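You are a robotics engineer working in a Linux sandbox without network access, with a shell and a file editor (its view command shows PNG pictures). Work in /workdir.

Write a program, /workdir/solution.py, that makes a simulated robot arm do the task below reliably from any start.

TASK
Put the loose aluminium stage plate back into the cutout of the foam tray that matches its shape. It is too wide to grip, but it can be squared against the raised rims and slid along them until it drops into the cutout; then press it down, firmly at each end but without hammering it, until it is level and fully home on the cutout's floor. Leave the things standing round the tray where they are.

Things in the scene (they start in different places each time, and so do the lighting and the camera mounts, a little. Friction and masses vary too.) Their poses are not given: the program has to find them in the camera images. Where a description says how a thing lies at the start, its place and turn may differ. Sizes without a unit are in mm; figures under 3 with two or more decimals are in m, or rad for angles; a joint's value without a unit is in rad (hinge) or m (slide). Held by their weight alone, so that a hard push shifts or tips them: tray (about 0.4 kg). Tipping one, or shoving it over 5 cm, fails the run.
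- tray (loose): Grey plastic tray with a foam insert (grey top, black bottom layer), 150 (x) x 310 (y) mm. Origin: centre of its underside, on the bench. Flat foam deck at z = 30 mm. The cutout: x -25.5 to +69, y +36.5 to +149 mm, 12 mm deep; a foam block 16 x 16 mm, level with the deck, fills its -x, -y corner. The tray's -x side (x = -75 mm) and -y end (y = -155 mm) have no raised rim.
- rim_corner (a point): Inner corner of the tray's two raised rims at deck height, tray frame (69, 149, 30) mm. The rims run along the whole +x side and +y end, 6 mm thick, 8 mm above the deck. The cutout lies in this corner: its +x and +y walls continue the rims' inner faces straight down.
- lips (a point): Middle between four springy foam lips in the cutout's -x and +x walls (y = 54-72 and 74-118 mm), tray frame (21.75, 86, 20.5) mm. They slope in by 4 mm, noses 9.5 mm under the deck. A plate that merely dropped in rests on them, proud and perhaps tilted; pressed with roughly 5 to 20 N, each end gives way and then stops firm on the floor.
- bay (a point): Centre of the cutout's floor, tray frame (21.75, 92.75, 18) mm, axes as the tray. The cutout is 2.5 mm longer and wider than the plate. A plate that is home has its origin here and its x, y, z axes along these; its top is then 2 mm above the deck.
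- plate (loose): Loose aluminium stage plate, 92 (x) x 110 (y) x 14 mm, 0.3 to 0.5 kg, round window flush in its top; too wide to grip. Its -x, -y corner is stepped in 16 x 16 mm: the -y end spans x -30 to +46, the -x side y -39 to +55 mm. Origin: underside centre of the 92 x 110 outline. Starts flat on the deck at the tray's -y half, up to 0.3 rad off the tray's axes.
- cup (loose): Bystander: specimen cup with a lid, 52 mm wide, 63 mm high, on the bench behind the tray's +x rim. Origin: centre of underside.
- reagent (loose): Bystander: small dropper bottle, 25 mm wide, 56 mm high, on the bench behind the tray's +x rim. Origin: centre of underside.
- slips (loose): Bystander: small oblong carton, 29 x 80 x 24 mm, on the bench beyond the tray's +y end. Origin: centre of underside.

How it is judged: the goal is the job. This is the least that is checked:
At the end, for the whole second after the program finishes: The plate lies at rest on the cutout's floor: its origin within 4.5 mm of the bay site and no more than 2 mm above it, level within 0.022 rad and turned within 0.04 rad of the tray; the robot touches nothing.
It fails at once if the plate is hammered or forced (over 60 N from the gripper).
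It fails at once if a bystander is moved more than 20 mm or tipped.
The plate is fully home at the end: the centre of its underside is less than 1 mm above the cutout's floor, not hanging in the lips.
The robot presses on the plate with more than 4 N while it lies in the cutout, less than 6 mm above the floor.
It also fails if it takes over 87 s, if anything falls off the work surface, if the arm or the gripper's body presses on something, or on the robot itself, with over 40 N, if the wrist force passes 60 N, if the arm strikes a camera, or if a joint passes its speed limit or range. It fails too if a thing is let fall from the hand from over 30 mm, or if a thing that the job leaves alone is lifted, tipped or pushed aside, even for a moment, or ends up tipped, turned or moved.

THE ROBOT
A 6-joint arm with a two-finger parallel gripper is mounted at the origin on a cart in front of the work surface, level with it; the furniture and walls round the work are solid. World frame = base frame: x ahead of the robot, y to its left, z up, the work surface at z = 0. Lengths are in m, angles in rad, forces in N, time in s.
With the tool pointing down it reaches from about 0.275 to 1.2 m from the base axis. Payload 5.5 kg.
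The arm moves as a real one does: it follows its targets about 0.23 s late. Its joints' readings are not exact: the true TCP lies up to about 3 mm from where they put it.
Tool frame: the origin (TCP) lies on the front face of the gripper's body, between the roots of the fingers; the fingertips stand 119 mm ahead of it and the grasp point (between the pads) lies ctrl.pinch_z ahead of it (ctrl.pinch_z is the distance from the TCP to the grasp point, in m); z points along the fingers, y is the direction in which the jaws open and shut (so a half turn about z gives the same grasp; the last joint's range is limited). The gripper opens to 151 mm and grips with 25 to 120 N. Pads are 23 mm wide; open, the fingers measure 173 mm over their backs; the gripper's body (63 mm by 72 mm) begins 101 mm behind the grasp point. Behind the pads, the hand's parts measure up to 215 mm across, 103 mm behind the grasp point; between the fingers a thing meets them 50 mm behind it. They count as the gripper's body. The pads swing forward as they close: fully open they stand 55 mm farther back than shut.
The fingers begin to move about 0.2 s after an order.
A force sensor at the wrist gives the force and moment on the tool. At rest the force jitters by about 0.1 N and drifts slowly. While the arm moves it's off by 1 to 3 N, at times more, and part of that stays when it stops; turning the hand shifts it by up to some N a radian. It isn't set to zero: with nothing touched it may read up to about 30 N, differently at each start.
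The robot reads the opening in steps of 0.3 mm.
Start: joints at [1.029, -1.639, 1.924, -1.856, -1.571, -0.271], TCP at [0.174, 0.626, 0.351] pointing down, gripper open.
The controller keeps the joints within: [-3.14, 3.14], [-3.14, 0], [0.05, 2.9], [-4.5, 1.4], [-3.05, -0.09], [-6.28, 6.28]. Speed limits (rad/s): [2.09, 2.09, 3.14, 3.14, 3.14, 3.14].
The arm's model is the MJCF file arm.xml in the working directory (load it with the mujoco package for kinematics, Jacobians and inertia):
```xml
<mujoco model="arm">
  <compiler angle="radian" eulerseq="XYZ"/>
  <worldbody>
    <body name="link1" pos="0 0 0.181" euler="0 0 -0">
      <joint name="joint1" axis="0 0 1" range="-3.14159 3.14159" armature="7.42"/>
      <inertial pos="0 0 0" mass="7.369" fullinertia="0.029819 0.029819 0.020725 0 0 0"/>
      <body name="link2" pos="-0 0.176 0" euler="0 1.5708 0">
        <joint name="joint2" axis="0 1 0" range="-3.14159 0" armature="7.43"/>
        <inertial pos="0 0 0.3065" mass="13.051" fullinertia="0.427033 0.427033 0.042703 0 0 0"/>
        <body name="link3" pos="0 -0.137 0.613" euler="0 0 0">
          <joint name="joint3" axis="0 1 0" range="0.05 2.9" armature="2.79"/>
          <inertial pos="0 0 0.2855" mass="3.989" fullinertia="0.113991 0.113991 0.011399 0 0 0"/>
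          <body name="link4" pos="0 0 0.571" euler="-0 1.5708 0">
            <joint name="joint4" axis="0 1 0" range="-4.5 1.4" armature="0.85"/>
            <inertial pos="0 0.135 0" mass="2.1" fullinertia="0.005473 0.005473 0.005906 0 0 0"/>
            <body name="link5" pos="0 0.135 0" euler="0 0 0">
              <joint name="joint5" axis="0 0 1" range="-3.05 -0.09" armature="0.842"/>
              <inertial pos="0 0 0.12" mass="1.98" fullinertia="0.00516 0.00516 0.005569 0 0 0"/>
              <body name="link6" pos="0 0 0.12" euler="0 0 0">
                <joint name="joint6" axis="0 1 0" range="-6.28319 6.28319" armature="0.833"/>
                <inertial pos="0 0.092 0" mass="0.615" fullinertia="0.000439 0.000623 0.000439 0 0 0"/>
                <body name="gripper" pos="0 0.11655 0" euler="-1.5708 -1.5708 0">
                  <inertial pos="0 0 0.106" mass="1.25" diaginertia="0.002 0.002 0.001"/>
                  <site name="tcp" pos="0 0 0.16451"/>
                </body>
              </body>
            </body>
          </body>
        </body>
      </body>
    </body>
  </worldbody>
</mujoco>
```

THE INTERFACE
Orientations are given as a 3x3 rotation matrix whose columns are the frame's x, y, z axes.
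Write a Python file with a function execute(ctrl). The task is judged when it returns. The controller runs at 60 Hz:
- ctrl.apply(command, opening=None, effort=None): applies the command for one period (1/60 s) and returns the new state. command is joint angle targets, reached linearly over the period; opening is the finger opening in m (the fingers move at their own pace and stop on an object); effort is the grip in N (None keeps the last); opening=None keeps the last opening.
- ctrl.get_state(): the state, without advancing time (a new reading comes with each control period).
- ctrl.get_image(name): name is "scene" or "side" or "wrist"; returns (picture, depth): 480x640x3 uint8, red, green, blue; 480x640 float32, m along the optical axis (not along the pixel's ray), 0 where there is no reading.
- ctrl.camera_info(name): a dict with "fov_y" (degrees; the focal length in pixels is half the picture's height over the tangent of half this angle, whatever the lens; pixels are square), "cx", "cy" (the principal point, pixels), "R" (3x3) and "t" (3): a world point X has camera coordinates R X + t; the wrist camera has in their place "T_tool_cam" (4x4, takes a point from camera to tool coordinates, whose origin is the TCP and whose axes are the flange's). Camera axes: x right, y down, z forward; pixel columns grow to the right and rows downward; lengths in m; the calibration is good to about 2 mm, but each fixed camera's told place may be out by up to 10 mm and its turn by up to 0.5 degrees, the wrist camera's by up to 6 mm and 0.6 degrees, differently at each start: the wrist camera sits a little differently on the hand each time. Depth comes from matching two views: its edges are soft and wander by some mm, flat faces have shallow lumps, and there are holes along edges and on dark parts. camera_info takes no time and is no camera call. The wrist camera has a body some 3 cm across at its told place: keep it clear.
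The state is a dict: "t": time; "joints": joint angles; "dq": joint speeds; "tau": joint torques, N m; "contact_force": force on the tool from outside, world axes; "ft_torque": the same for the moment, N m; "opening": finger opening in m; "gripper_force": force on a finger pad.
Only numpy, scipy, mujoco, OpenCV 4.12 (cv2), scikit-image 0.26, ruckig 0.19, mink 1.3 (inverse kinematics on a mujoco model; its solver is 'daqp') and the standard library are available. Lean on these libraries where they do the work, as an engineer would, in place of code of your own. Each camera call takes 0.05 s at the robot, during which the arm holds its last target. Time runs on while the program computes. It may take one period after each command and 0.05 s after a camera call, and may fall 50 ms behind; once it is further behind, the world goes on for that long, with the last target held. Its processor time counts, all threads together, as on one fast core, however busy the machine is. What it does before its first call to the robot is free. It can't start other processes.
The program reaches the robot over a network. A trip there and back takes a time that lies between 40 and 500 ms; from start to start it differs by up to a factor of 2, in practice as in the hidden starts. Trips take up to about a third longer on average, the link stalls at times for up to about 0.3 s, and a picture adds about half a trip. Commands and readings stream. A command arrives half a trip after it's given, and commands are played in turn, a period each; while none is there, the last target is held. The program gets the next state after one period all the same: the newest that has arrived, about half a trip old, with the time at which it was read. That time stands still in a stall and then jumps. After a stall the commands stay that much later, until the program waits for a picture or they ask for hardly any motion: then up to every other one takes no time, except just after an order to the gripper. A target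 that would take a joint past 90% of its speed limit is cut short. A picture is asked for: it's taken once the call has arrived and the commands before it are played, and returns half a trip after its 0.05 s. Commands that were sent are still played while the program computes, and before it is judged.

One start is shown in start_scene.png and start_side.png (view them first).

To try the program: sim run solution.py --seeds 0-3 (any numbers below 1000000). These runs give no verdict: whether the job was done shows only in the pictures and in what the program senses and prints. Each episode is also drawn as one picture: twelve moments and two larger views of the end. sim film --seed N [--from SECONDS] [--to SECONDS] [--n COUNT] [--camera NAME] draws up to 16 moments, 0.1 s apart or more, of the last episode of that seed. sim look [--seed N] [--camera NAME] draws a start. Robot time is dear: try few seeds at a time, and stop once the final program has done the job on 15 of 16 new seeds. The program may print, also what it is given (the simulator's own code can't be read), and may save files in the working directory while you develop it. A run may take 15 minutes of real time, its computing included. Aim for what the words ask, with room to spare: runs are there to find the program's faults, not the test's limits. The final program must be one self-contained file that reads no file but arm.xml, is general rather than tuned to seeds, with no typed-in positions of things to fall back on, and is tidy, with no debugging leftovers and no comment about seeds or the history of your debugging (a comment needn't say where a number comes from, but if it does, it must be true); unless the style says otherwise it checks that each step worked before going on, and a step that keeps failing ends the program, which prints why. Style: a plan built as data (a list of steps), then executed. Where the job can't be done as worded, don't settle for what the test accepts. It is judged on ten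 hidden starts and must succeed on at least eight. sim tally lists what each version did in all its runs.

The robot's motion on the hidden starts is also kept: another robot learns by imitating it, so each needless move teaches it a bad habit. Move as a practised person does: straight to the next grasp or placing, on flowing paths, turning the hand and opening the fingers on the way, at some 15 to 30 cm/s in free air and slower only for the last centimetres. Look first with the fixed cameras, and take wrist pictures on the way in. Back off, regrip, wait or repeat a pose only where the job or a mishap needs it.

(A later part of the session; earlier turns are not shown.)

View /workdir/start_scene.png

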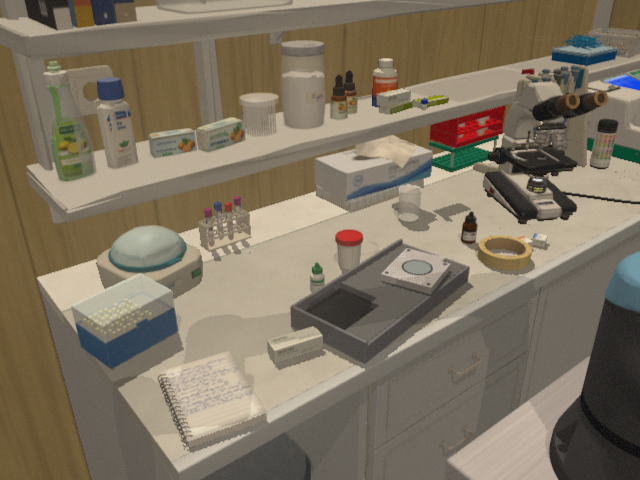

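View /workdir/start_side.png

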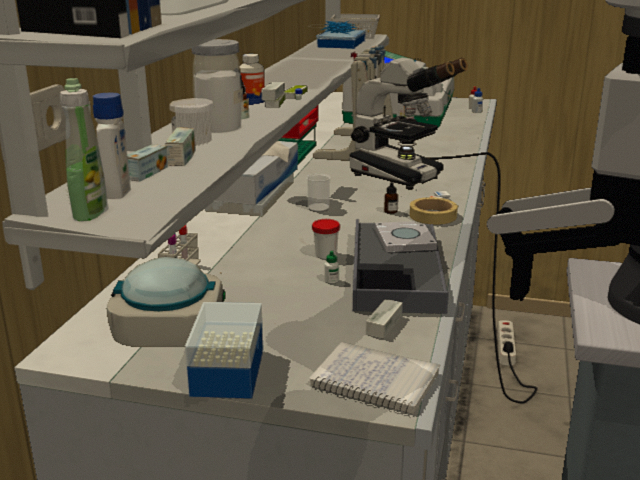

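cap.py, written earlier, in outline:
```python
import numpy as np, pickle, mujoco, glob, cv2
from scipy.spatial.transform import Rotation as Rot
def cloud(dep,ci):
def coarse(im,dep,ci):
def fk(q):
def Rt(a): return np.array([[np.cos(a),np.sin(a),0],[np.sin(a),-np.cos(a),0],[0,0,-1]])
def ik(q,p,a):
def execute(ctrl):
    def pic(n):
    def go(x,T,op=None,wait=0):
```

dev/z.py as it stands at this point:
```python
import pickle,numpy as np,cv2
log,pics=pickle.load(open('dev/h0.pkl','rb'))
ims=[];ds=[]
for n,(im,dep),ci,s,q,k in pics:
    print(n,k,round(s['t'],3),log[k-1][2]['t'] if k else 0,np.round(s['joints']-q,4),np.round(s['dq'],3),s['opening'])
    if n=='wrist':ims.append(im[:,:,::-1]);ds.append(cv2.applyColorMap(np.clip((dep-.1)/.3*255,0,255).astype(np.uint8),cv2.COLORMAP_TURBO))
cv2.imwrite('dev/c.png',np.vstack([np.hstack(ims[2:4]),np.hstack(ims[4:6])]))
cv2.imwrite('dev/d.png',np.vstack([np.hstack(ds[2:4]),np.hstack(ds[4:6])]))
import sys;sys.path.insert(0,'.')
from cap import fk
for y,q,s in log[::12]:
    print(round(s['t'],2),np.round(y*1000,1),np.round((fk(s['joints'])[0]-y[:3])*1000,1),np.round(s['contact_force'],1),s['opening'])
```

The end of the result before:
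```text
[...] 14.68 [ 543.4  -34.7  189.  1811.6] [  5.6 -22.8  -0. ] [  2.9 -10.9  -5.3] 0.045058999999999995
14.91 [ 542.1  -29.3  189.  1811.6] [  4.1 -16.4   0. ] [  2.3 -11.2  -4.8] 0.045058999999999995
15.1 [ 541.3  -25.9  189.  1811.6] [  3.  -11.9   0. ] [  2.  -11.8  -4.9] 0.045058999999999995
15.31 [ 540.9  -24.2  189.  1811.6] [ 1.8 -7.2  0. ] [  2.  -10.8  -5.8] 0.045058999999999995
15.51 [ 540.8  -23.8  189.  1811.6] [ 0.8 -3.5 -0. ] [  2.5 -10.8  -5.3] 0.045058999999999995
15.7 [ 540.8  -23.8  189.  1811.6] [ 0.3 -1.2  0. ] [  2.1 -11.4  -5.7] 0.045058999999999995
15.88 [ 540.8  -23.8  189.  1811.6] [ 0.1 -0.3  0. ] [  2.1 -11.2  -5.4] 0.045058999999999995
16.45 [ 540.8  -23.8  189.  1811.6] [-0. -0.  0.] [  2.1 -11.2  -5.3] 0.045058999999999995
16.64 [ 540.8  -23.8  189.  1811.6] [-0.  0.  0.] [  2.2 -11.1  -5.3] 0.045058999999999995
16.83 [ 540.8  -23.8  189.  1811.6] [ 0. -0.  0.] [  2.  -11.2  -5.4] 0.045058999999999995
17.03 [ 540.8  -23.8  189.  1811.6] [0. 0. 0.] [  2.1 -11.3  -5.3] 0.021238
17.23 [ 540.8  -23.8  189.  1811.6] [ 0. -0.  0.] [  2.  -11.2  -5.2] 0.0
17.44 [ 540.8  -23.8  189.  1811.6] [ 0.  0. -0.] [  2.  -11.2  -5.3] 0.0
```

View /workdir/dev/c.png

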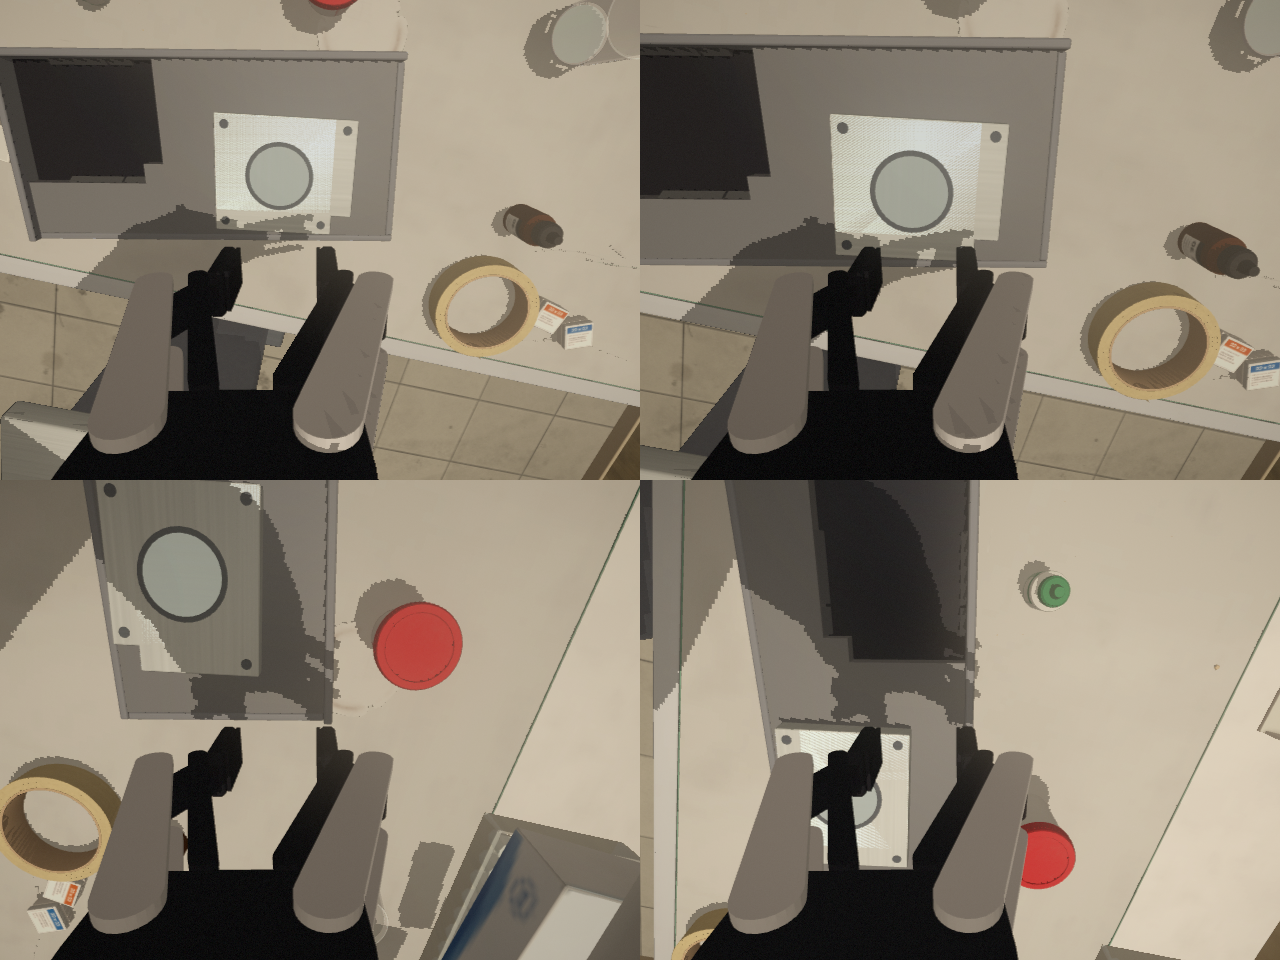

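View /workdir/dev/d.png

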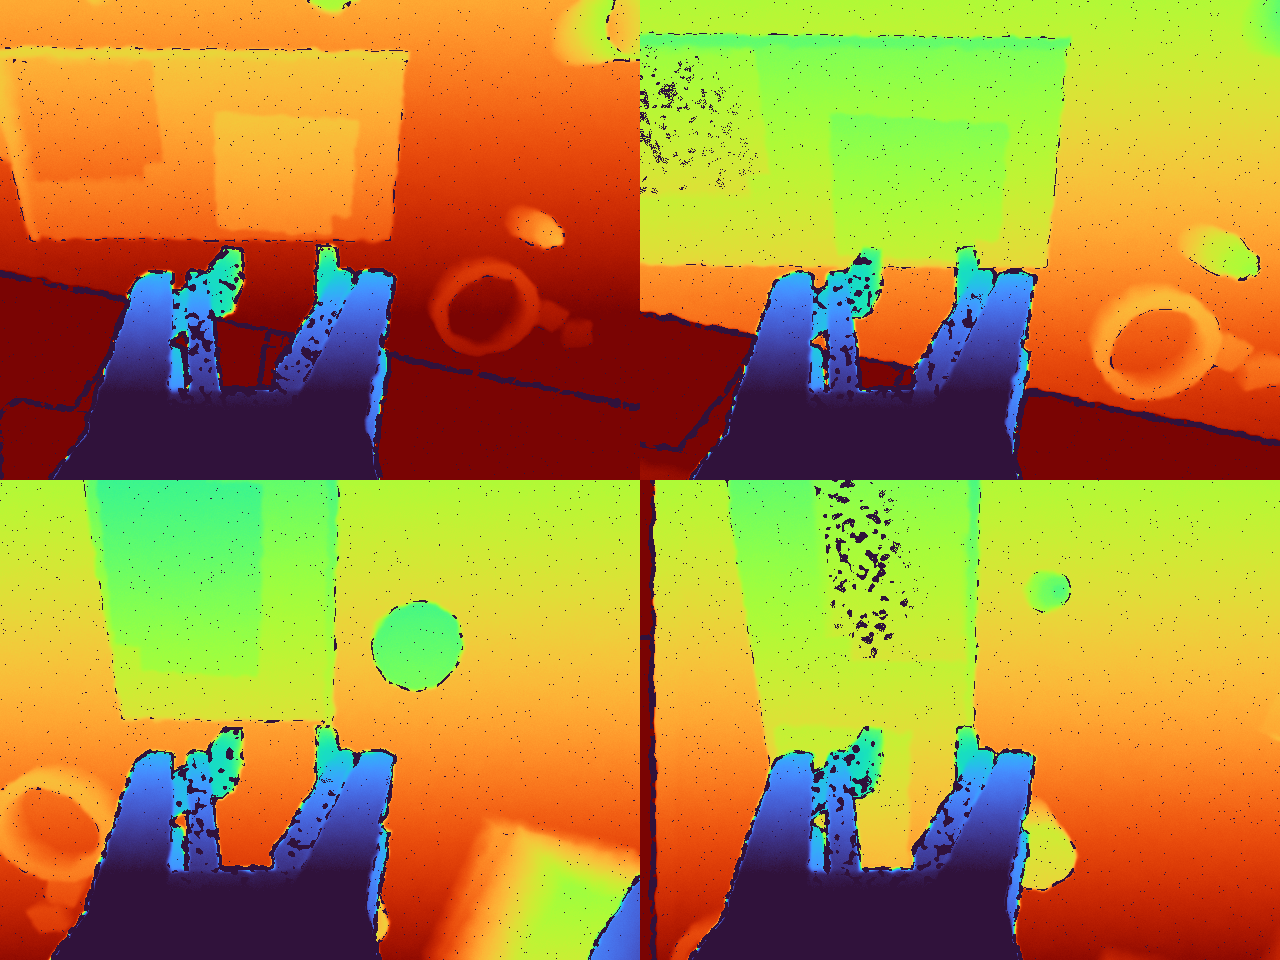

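```bash
cd /workdir; cat > dev/z.py <<'E'
import pickle,numpy as np,cv2,sys
sys.path.insert(0,'.')
from cap import fk,cloud
log,pics=pickle.load(open('dev/h0.pkl','rb'))
out=[];W_=[p for p in pics if p[0]=='wrist']
for n,(im,dep),ci,s,q,k in W_[2:6]:
    P,R=fk(s['joints']);T=np.eye(4);T[:3,:3]=R;T[:3,3]=P;T=T@ci['T_tool_cam'];c=dict(ci,R=T[:3,:3].T,t=-T[:3,:3].T@T[:3,3])
    W=cloud(dep,c);z=W[...,2]
    for lo,hi in[(-.01,.01),(.024,.036),(.039,.05)]:
        m=(z>lo)&(z<hi)&(dep>0);X=W[m]
        for it in range(5):
            A=np.c_[X[:,:2]-[.52,-.08],np.ones(len(X))];co=np.linalg.lstsq(A,X[:,2],rcond=None)[0];r=X[:,2]-A@co;X=X[abs(r)<2.5*r.std()]
        print(np.round(co*1000,2),round(r.std()*1000,2),len(X))
    print()
    out.append(cv2.applyColorMap(np.clip((z+.005)/.055*255,0,255).astype(np.uint8),cv2.COLORMAP_TURBO))
cv2.imwrite('dev/d.png',np.vstack([np.hstack(out[:2]),np.hstack(out[2:])]))
g=lambda im:(255*(im/255.)**.55).astype(np.uint8)
a=cv2.resize(g(W_[2][1][0][230:330,180:380,::-1]),None,fx=6,fy=6,interpolation=cv2.INTER_NEAREST)
sd=[p for p in pics if p[0]=='side']
b=np.hstack([cv2.resize(g(p[1][0][110:260,300:450,::-1]),None,fx=4,fy=4,interpolation=cv2.INTER_CUBIC) for p in sd[:2]])
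cv2.imwrite('dev/c.png',np.vstack([a,b]))
n,(im,dep),ci,s,q,k=W_[2];T=ci['T_tool_cam'];c=dict(ci,R=T[:3,:3].T,t=-T[:3,:3].T@T[:3,3]);W=cloud(dep,c)
for r in range(244,300,3):print(r,[np.round(W[r,c_]*1000,1) for c_ in (230,327)],dep[r,327])
E
python dev/z.py
```

View /workdir/dev/c.png

View /workdir/dev/d.png

```text
[-4.68  3.7  -0.91] 0.83 110070
[ 6.48  9.83 30.23] 1.07 35494
[-0.79  1.74 44.38] 0.78 14998

[-4.36  3.68 -0.96] 0.77 102756
[ 0.29  5.25 30.28] 0.83 46364
[-3.97  3.04 44.31] 0.71 21635

[-0.77 -3.52 -0.83] 0.71 147821
[ 1.24 17.02 31.06] 1.47 28524
[-0.18 -1.85 44.61] 0.75 28447

[-1.88 -3.19 -0.4 ] 0.73 161814
[ 0.15 -2.71 30.81] 0.73 31054
[ 6.96  3.15 44.95] 0.88 6894

244 [array([-37.3, -63. , 247.1]), array([  87.8,   16.4, -104. ])] 0.0
247 [array([  87.8,   16.4, -104. ]), array([ -4.6,  25.8, 149.2])] 0.26949778
250 [array([  8.7, -31.7, 107.8]), array([  6.4,  24.5, 113.9])] 0.2325118
253 [array([  8.6, -30.8, 103. ]), array([  8.1,  24.2, 104.6])] 0.22313286
256 [array([  8.6, -29.9,  98.5]), array([ 8.7, 23.9, 98.2])] 0.21688233
259 [array([  8.5, -29. ,  94.2]), array([ 8.9, 23.8, 93.3])] 0.21220648
262 [array([  8.1, -28.4,  90.9]), array([ 9.4, 23.6, 87.8])] 0.20685996
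265 [array([  7.7, -27.7,  87.6]), array([ 9.3, 23.5, 84. ])] 0.20334001
268 [array([  7.5, -27.1,  84.1]), array([ 9.8, 23.3, 78.7])] 0.19815676
271 [array([  5. , -27.6,  85.9]), array([ 9.1, 23.2, 76.7])] 0.19649568
274 [array([  2.8, -28. ,  87.1]), array([ 8.6, 23.2, 74.1])] 0.19415377
277 [array([  2.1, -27.5,  84.7]), array([ 7.6, 23.1, 72.6])] 0.19311368
280 [array([  0.9, -27.4,  83.7]), array([ 6.1, 23.1, 72.3])] 0.19325808
283 [array([  87.8,   16.4, -104. ]), array([ 6.8, 23. , 67.5])] 0.18853664
286 [array([  87.8,   16.4, -104. ]), array([ 8.6, 22.7, 60.4])] 0.18126942
289 [array([  87.8,   16.4, -104. ]), array([ 9.4, 22.5, 55.7])] 0.17652363
292 [array([ -4.3, -27.1,  80.1]), array([10.1, 22.4, 51.2])] 0.17202668
295 [array([ -5.9, -27.1,  79.8]), array([10.4, 22.3, 47.7])] 0.16866036
298 [array([ -7.9, -27.3,  80.3]), array([10.1, 22.2, 45.6])] 0.16679126
```

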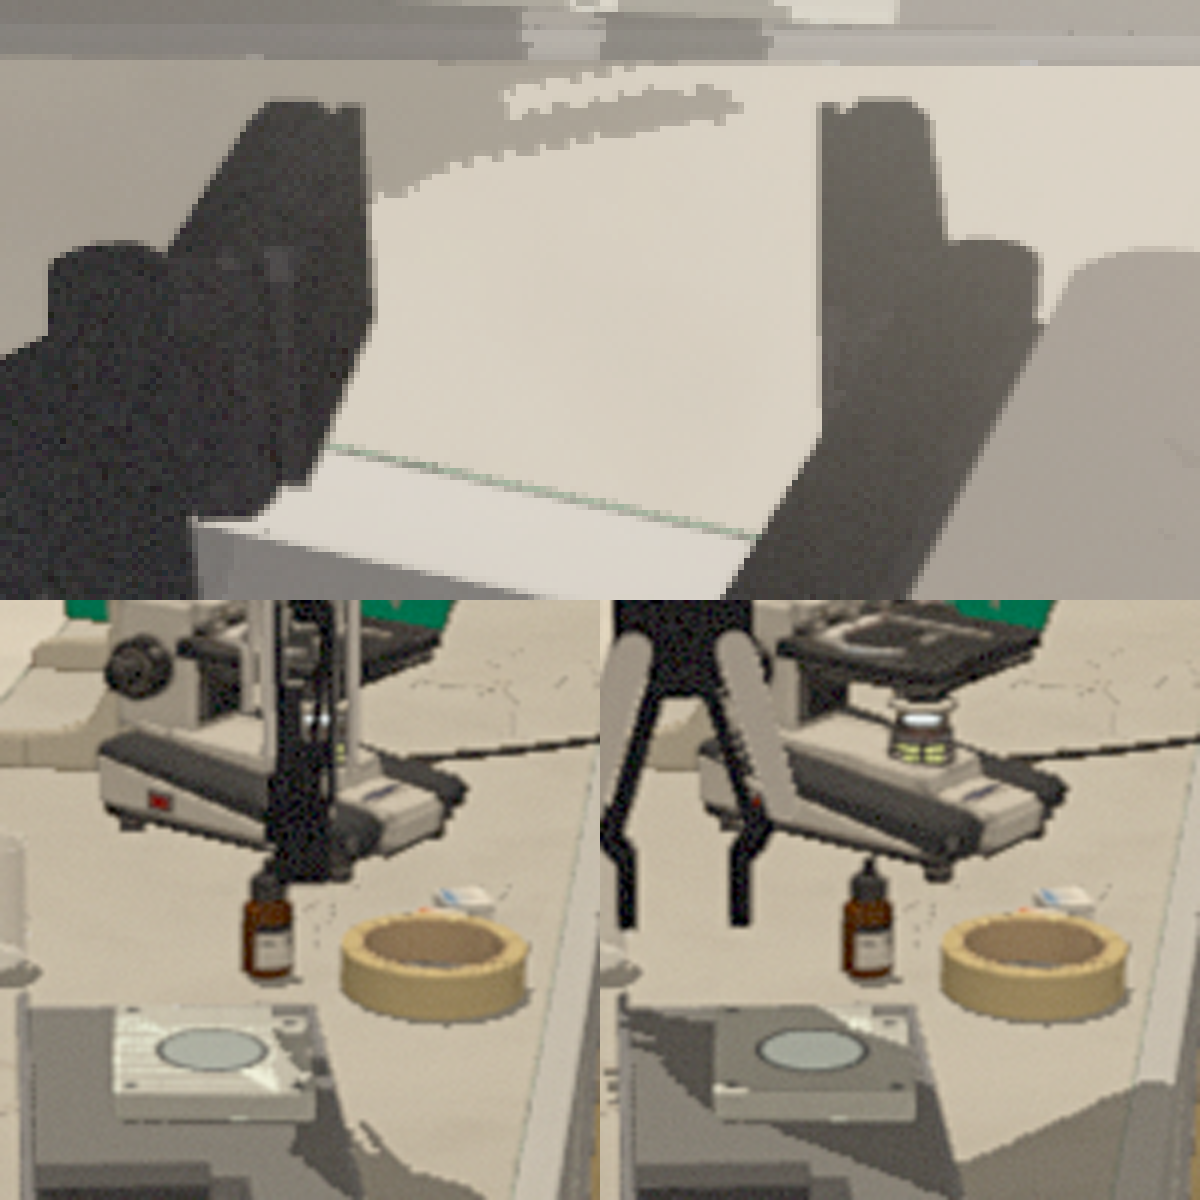

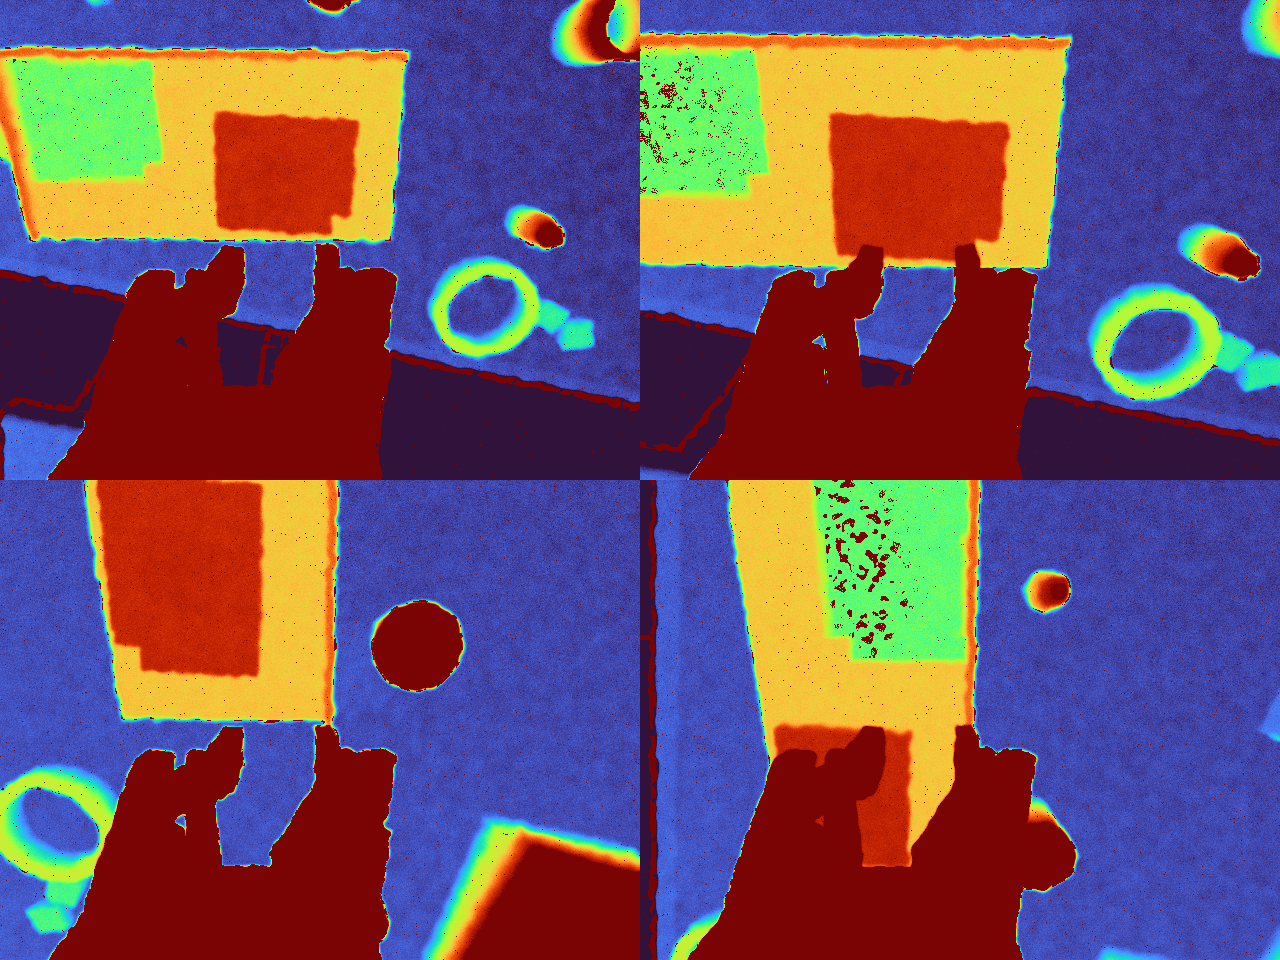

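```bash
cd /workdir; cp cap.py dev/hover.py; cat > cap.py <<'E'
import pickle, time
def execute(ctrl):
    d={n:(ctrl.get_image(n),ctrl.camera_info(n)) for n in ['scene']}
    pickle.dump(d,open('/workdir/dev/cap%d.pkl'%(abs(hash(float(d['scene'][1]['t'][0])))%100000),'wb'))
E
sim run cap.py --seeds 4-19 | grep -c ran
cat > solution.py <<'E'
"""Slide the stage plate along the tray's rims into its cutout and press it home."""
from dataclasses import dataclass

import cv2
import mink
import mujoco
import numpy as np
from ruckig import InputParameter, Ruckig, Trajectory
from scipy.ndimage import gaussian_filter1d, map_coordinates
from scipy.optimize import least_squares
from scipy.spatial.transform import Rotation

cv2.setNumThreads(1)

MM = 1e-3
DT = 1 / 60

# Tray and plate, each in its own frame.
DECK_Z, RIM_Z, FLOOR_Z = 30 * MM, 38 * MM, 18 * MM
RIM_X, RIM_Y = 69 * MM, 149 * MM
BAY = np.array([21.75, 92.75]) * MM
PLATE_HALF = np.array([46, 55]) * MM
PLATE_THICKNESS = 14 * MM
TRAY_OUTLINE = np.array([(-75, -155), (75, -155), (75, 155), (-75, 155)]) * MM
CUTOUT_OUTLINE = np.array([(-9.5, 36.5), (69, 36.5), (69, 149), (-25.5, 149),
                           (-25.5, 52.5), (-9.5, 52.5)]) * MM
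PLATE_OUTLINE = np.array([(-30, -55), (46, -55), (46, 55), (-46, 55), (-46, -39), (-30, -39)]) * MM


class StepFailed(Exception):
    """A step did not have the effect it should have."""


# ---------------------------------------------------------------- geometry

def turn(yaw):
    c, s = np.cos(yaw), np.sin(yaw)
    return np.array([[c, -s], [s, c]])


@dataclass
class Pose:
    """Place and heading of a frame on the bench."""
    xy: np.ndarray
    yaw: float

    def to_world(self, points):
        return np.asarray(points) @ turn(self.yaw).T + self.xy

    def to_local(self, points):
        return (np.asarray(points) - self.xy) @ turn(self.yaw)

    def relative_to(self, other):
        return Pose(other.to_local(self.xy), self.yaw - other.yaw)


def fit_plane(points):
    """Robust (a, b, c) of z = a x + b y + c."""
    design = np.c_[points[:, :2], np.ones(len(points))]
    keep = np.ones(len(points), bool)
    for _ in range(4):
        plane = np.linalg.lstsq(design[keep], points[keep, 2], rcond=None)[0]
        error = np.abs(points[:, 2] - design @ plane)
        keep = error <= 3.5 * np.median(error[keep])
    return plane


# ---------------------------------------------------------------- vision

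class View:
    """A picture with its depth and the camera's pose (axes, origin) in the world."""

    def __init__(self, picture, depth, info, axes, origin):
        self.grey = cv2.cvtColor(picture, cv2.COLOR_RGB2GRAY).astype(np.float32)
        self.depth = depth
        self.focal = depth.shape[0] / 2 / np.tan(np.radians(info["fov_y"]) / 2)
        self.centre = np.array([info["cx"], info["cy"]])
        self.axes, self.origin = axes, origin

    def rays(self, pixels):
        flat = (np.asarray(pixels) - self.centre) / self.focal
        return np.c_[flat, np.ones(len(flat))] @ self.axes.T

    def project(self, points):
        local = (points - self.origin) @ self.axes
        return local[:, :2] / local[:, 2:] * self.focal + self.centre, local[:, 2]

    def cloud(self, stride=2):
        """World points that have a depth reading, and their brightness."""
        rows, cols = (stride * i for i in np.nonzero(self.depth[::stride, ::stride]))
        points = self.origin + self.rays(np.c_[cols, rows]) * self.depth[rows, cols, None]
        return points, self.grey[rows, cols]

    def level(self, plane, pivot):
        """Turn the camera about pivot until the plane it saw is horizontal."""
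        tilt = Rotation.from_rotvec([-plane[1], plane[0], 0]).as_matrix()
        self.axes = tilt @ self.axes
        self.origin = pivot + tilt @ (self.origin - pivot)


def match_outline(xy, votes, outline, yaws, cell, hole=None):
    """Pose that puts the +1 votes inside the outline and the -1 votes round it (and in its hole).

    Also returns the share of the full score that this pose reaches.
    """
    half = int((np.linalg.norm(outline, axis=1).max() + 20 * MM) / cell)
    corner = xy[votes > 0].min(0) - half * cell
    size = ((xy[votes > 0].max(0) - corner) / cell).astype(int) + half + 2
    index = np.round((xy - corner) / cell).astype(int)
    inside = np.all((index >= 0) & (index < size), axis=1)
    flat = index[inside, 1] * size[0] + index[inside, 0]
    total, count = (cv2.blur(np.bincount(flat, w, size.prod()).reshape(size[::-1]), (3, 3))
                    for w in (votes[inside], np.ones(len(flat))))
    chart = (total / np.maximum(count, 1e-3)).astype(np.float32)

    def polygon(shape, yaw):
        return [np.round((shape @ turn(yaw).T / cell + half) * 16).astype(np.int32)]

    best = (-np.inf, None)
    for yaw in yaws:
        stencil = np.zeros((2 * half + 1,) * 2, np.float32)
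        cv2.polylines(stencil, polygon(outline, yaw), True, -1, int(30 * MM / cell), shift=4)
        cv2.fillPoly(stencil, polygon(outline, yaw), 1, shift=4)
        if hole is not None:
            cv2.fillPoly(stencil, polygon(hole, yaw), -1, shift=4)
        _, score, _, at = cv2.minMaxLoc(cv2.matchTemplate(chart, stencil, cv2.TM_CCORR))
        score /= np.abs(stencil).sum()
        if score > best[0]:
            best = (score, Pose(corner + (np.array(at) + half) * cell, yaw))
    return best[1], best[0]


def find_tray_from_afar(view):
    """Rough tray pose: a dark slab of the tray's size and height on the bright bench."""
    points, grey = view.cloud()
    in_reach = (np.linalg.norm(points[:, :2], axis=1) < 1.0) & (points[:, 0] > 0.275)
    points, grey = points[in_reach], grey[in_reach]
    bench = np.abs(points[:, 2]) < 25 * MM
    height = points[:, 2] - np.c_[points[:, :2], np.ones(len(points))] @ fit_plane(points[bench])
    dark = grey < 0.7 * np.median(grey[bench])
    votes = (dark & (height > 10 * MM) & (height < 50 * MM)) * 1.0 - (~dark & (np.abs(height) < 25 * MM))
    low = np.abs(height) < 60 * MM
    return match_outline(points[low, :2], votes[low], TRAY_OUTLINE, np.arange(-1.2, 1.21, 0.06), 5 * MM)
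E
cat > dev/t1.py <<'E'
import sys,glob,pickle,time;sys.path.insert(0,'.')
from solution import *
ims=[]
for f in sorted(glob.glob('dev/cap*.pkl')):
    (im,dep),ci=pickle.load(open(f,'rb'))['scene'];t=time.process_time()
    v=View(im,dep,ci,ci['R'].T,-ci['R'].T@ci['t']);p,s=find_tray_from_afar(v)
    print(f,np.round(p.xy,3),round(p.yaw,2),round(s,2),round(time.process_time()-t,2),np.round(p.to_world([.026,.128]),3))
    px,_=v.project(np.c_[p.to_world(TRAY_OUTLINE),[.03]*4]);im=im[:,:,::-1].copy();cv2.polylines(im,[np.round(px).astype(np.int32)],True,(0,255,0))
    ims.append(im[170:370,230:530])
cv2.imwrite('dev/c.png',np.vstack([np.hstack(ims[i:i+4]) for i in range(0,20,4)]))
E
python dev/t1.py
```

View /workdir/dev/c.png

```text
16
dev/cap0.pkl [ 0.478 -0.059] 0.0 0.58 0.07 [0.504 0.069]
dev/cap1.pkl [ 0.549 -0.078] -0.24 0.56 0.07 [0.605 0.041]
dev/cap2.pkl [ 0.54 -0.08] -0.12 0.55 0.07 [0.581 0.044]
dev/cap24992.pkl [0.561 0.004] -0.24 0.58 0.08 [0.617 0.122]
dev/cap3.pkl [ 0.51 -0.03] 0.24 0.58 0.07 [0.505 0.101]
dev/cap40640.pkl [ 0.462 -0.019] -0.24 0.59 0.1 [0.518 0.099]
dev/cap42912.pkl [ 0.477 -0.01 ] -0.06 0.59 0.09 [0.51  0.116]
dev/cap43680.pkl [ 0.528 -0.076] -0.12 0.57 0.07 [0.569 0.047]
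dev/cap55808.pkl [ 0.512 -0.049] -0.24 0.56 0.09 [0.568 0.069]
dev/cap56256.pkl [ 0.588 -0.036] -0.06 0.57 0.09 [0.621 0.09 ]
dev/cap60160.pkl [ 0.444 -0.047] 0.12 0.6 0.06 [0.454 0.083]
dev/cap63008.pkl [ 0.515 -0.02 ] -0.12 0.58 0.08 [0.556 0.104]
dev/cap66624.pkl [ 0.512 -0.025] -0.12 0.58 0.06 [0.553 0.099]
dev/cap68448.pkl [ 0.541 -0.008] -0.12 0.57 0.06 [0.582 0.115]
dev/cap79104.pkl [ 0.516 -0.068] -0.12 0.57 0.06 [0.557 0.056]
dev/cap85600.pkl [ 0.541 -0.047] -0.24 0.57 0.06 [0.596 0.071]
dev/cap87200.pkl [ 0.498 -0.011] -0.12 0.56 0.06 [0.539 0.113]
dev/cap92512.pkl [ 0.559 -0.019] -0.06 0.57 0.06 [0.593 0.107]
dev/cap94656.pkl [0.545 0.035] -0.12 0.6 0.06 [0.586 0.159]
dev/cap99584.pkl [ 0.576 -0.025] 0.24 0.56 0.06 [0.571 0.105]
```

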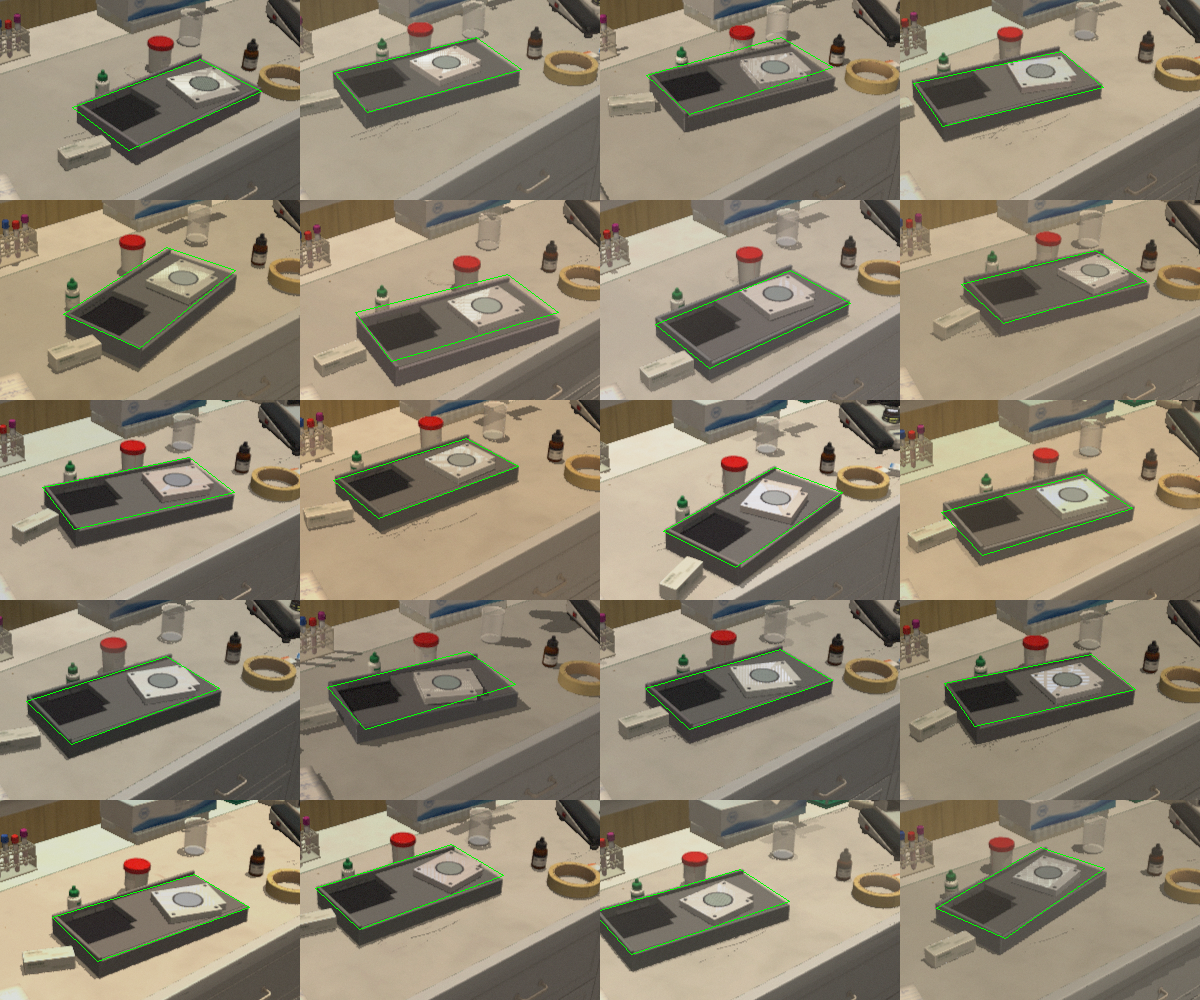

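```bash
cd /workdir; cp solution.py dev/part1.py; cat > dev/part2.py <<'E'


def sides(outline, z, step):
    """Edges (start, end, height, brightness step on the way out) of an anticlockwise outline."""
    return [(a, b, z, step) for a, b in zip(outline, np.roll(outline, -1, axis=0))]


def fit_edges(view, edges, guess, reaches, slope=(0, 0), piece=8 * MM, in_front=False):
    """Refine a pose until the model's edges lie on the picture's brightness steps.

    Each round searches that many pixels to either side. slope tilts the model in its own frame.
    Returns the pose and the share of the visible edge pieces that agree with it.
    """
    ends, heights, steps = [], [], []
    for a, b, z, step in edges:
        count = max(1, int(np.linalg.norm(b - a) / piece))
        marks = np.linspace(a, b, count + 1)
        ends += [np.linspace(p, q, 9)[1:-1] for p, q in zip(marks, marks[1:])]
        heights += [z] * count
        steps += [step] * count
    local, steps = np.array(ends), np.array(steps)
    heights = np.array(heights)[:, None] + local @ slope
    brightness = np.log(view.grey + 10)
    start = np.r_[guess.xy, guess.yaw]

    def project(x):
        world = np.dstack([Pose(x[:2], x[2]).to_world(local), heights])
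        pixels, distance = view.project(world.reshape(-1, 3))
        return pixels.reshape(len(local), -1, 2), distance.reshape(len(local), -1)

    def sample(image, pixels, order):
        return map_coordinates(image, [pixels[..., 1], pixels[..., 0]], order=order, cval=np.nan)

    x = start
    for reach in reaches:
        pixels, distance = project(x)
        along = pixels[:, -1] - pixels[:, 0]
        outward = along[:, ::-1] * [-1, 1] / np.linalg.norm(along, axis=1, keepdims=True)
        offsets = np.arange(-reach - 1, reach + 1.01, 0.25)
        strip = pixels[:, :, None] + outward[:, None, None] * offsets[:, None]
        rise = gaussian_filter1d(sample(brightness, strip, 1).mean(1), 2.5, order=1)[:, 4:-4] * steps[:, None]
        visible = np.isfinite(rise).all(1)
        if not in_front:
            depth = sample(view.depth, strip, 0)
            visible &= ~((depth > 0) & (depth < distance[..., None] - 18 * MM)).any((1, 2))
            visible &= (depth > 0).mean((1, 2)) > 0.5
        peak = np.nan_to_num(rise).argmax(1)
        found = visible & (np.nan_to_num(rise).max(1) > 0.005) & (peak > 0) & (peak < rise.shape[1] - 1)
        seen = pixels.mean(1) + outward * offsets[4 + peak, None]

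        def misfit(x):
            return ((project(x)[0].mean(1) - seen) * outward).sum(1)[found]

        x = least_squares(lambda x: np.r_[misfit(x), (x - start) / [20 * MM, 20 * MM, 0.2]], x,
                          loss="soft_l1" if reach > 3 else "cauchy", f_scale=0.5,
                          x_scale=[MM, MM, 0.01], ftol=1e-4).x
    view.dbg = getattr(view, 'dbg', []) + [(project(x)[0].mean(1)[found], seen[found], misfit(x))]
    return Pose(x[:2], x[2]), np.sum(np.abs(misfit(x)) < 1.2) / max(visible.sum(), 1)


# Seen from above the tray: its silhouette on the bench and the near edges of the black cutout.
TRAY_EDGES = [(a, b, z, +1) for (a, b, _, _), z in
              zip(sides(TRAY_OUTLINE, 0, 0), (DECK_Z, RIM_Z, RIM_Z, DECK_Z))]
CUTOUT_EDGES = [sides(CUTOUT_OUTLINE, DECK_Z, +1)[i] for i in (0, 4)]


def fingertip_edges(opening, z):
    """The fingertips' inner and front edges as the wrist camera sees them, in the hand's frame."""
    gap, front = opening / 2, FINGER_FRONT
    lines = [((-6 * MM, gap), (6 * MM, gap)), ((6 * MM, -gap), (-6 * MM, -gap)),
             ((front, gap + 4 * MM), (front, gap + 8 * MM)), ((front, -gap - 8 * MM), (front, -gap - 4 * MM))]
    return [(np.array(a), np.array(b), z, +1) for a, b in lines]
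FINGER_FRONT=11.5*MM
E
cat > dev/t2.py <<'E'
import sys,glob,pickle,time;sys.path.insert(0,'.')
exec(open('dev/part1.py').read()+open('dev/part2.py').read())
sys.path.insert(0,'dev');from hover import fk
log,pics=pickle.load(open('dev/h0.pkl','rb'))
(im,dep),ci=pics[0][1:3];tray,_=find_tray_from_afar(View(im,dep,ci,ci['R'].T,-ci['R'].T@ci['t']));print(tray)
W_=[p for p in pics if p[0]=='wrist'];out=[]
for i,(n,(im,dep),ci,s,q,k) in enumerate(W_[1:6]):
    t=time.process_time()
    P,R=fk(s['joints']);T=ci['T_tool_cam'];v=View(im,dep,ci,R@T[:3,:3],P+R@T[:3,3])
    pts,g=v.cloud(4);pl=fit_plane(pts[abs(pts[:,2])<.012]);v.level(pl,v.origin)
    pts,g=v.cloud(2);dz=np.median(pts[abs(pts[:,2]-.03)<.007,2])-.03;v.origin=v.origin-[0,0,dz]
    tip=P+R[:,2]*.1156;hand=Pose(tip[:2],np.arctan2(R[1,0],R[0,0]))
    seen,ag=fit_edges(v,fingertip_edges(s['opening'],tip[2]),hand,(16,16,4,2),piece=4*MM,in_front=True)
    r=seen.relative_to(hand);print('dz',round(dz*1e3,2),'finger',np.round(r.xy*1e3,2),round(r.yaw,4),ag)
    v.origin=v.origin+np.r_[hand.xy-seen.xy,0]
    pts,g=v.cloud(2);h=pts[:,2]
    if i==0:
        m=(h<.05)&(h>-.01);tray,sc=match_outline(pts[m,:2],np.where(h[m]>.024,1.,-1.),TRAY_OUTLINE,tray.yaw+np.arange(-.2,.21,.02),3*MM,CUTOUT_OUTLINE);print(tray,sc)
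        l=tray.to_local(pts[:,:2]);m&=(l[:,0]<.065)&(l[:,1]<.145)&(l[:,0]>-.1)&(l[:,1]>-.18)
        plate,sc=match_outline(pts[m,:2],np.where(h[m]>.036,1.,-1.),PLATE_OUTLINE,tray.yaw+np.arange(-.5,.51,.04),2*MM);print(plate,sc)
    tray,a1=fit_edges(v,TRAY_EDGES+CUTOUT_EDGES,tray,(6,3,2))
    plate,a2=fit_edges(v,sides(PLATE_OUTLINE,.044,-1),plate,(6,3,2))
    r=plate.relative_to(tray)
    print(np.round(tray.xy*1e3,2),round(tray.yaw,4),round(a1,2),np.round(r.xy*1e3,2),round(r.yaw,4),round(a2,2),time.process_time()-t)
    big=cv2.resize(im[:,:,::-1],None,fx=2,fy=2)
    for a,b,e in v.dbg:
        for p,q_ in zip(a,b):
            cv2.line(big,tuple(np.int32(p*2+1)),tuple(np.int32(p*2+1+(q_-p)*10)),(0,0,255));cv2.circle(big,tuple(np.int32(p*2+1)),1,(0,255,0))
    out.append(big[:640])
cv2.imwrite('dev/c.png',np.vstack([out[1],out[3]]))
E
python dev/t2.py
```

View /workdir/dev/c.png

```text
Pose(xy=array([ 0.50980398, -0.02957414]), yaw=np.float64(0.24000000000000132))
dz -0.35 finger [-2.6   3.62] 0.0025 1.0
Pose(xy=array([ 0.50352504, -0.03019127]), yaw=np.float64(0.22000000000000122)) 0.85790825
Pose(xy=array([ 0.49939854, -0.09732333]), yaw=np.float64(0.160000000000001)) 0.92219484
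[502.72 -31.42] 0.2278 0.89 [-17.25 -63.85] -0.0484 0.79 0.6606548220000001
dz 0.05 finger [-2.44  3.63] 0.0022 1.0
[501.05 -28.25] 0.2318 0.89 [-17.24 -63.76] -0.0495 0.94 0.2942472829999998
dz 0.02 finger [-2.44  3.69] 0.0026 1.0
[500.76 -28.13] 0.2301 1.0 [-17.11 -64.05] -0.0452 0.64 0.25799716800000017
dz 0.4 finger [-2.44  4.35] 0.0025 1.0
[501.02 -27.27] 0.2325 1.0 [-17.43 -63.4 ] -0.0448 0.78 0.2988083439999998
dz 0.22 finger [-2.52  4.47] 0.0053 1.0
[500.84 -25.89] 0.2353 0.96 [-17.86 -65.16] -0.0492 1.0 0.31438916699999986
```

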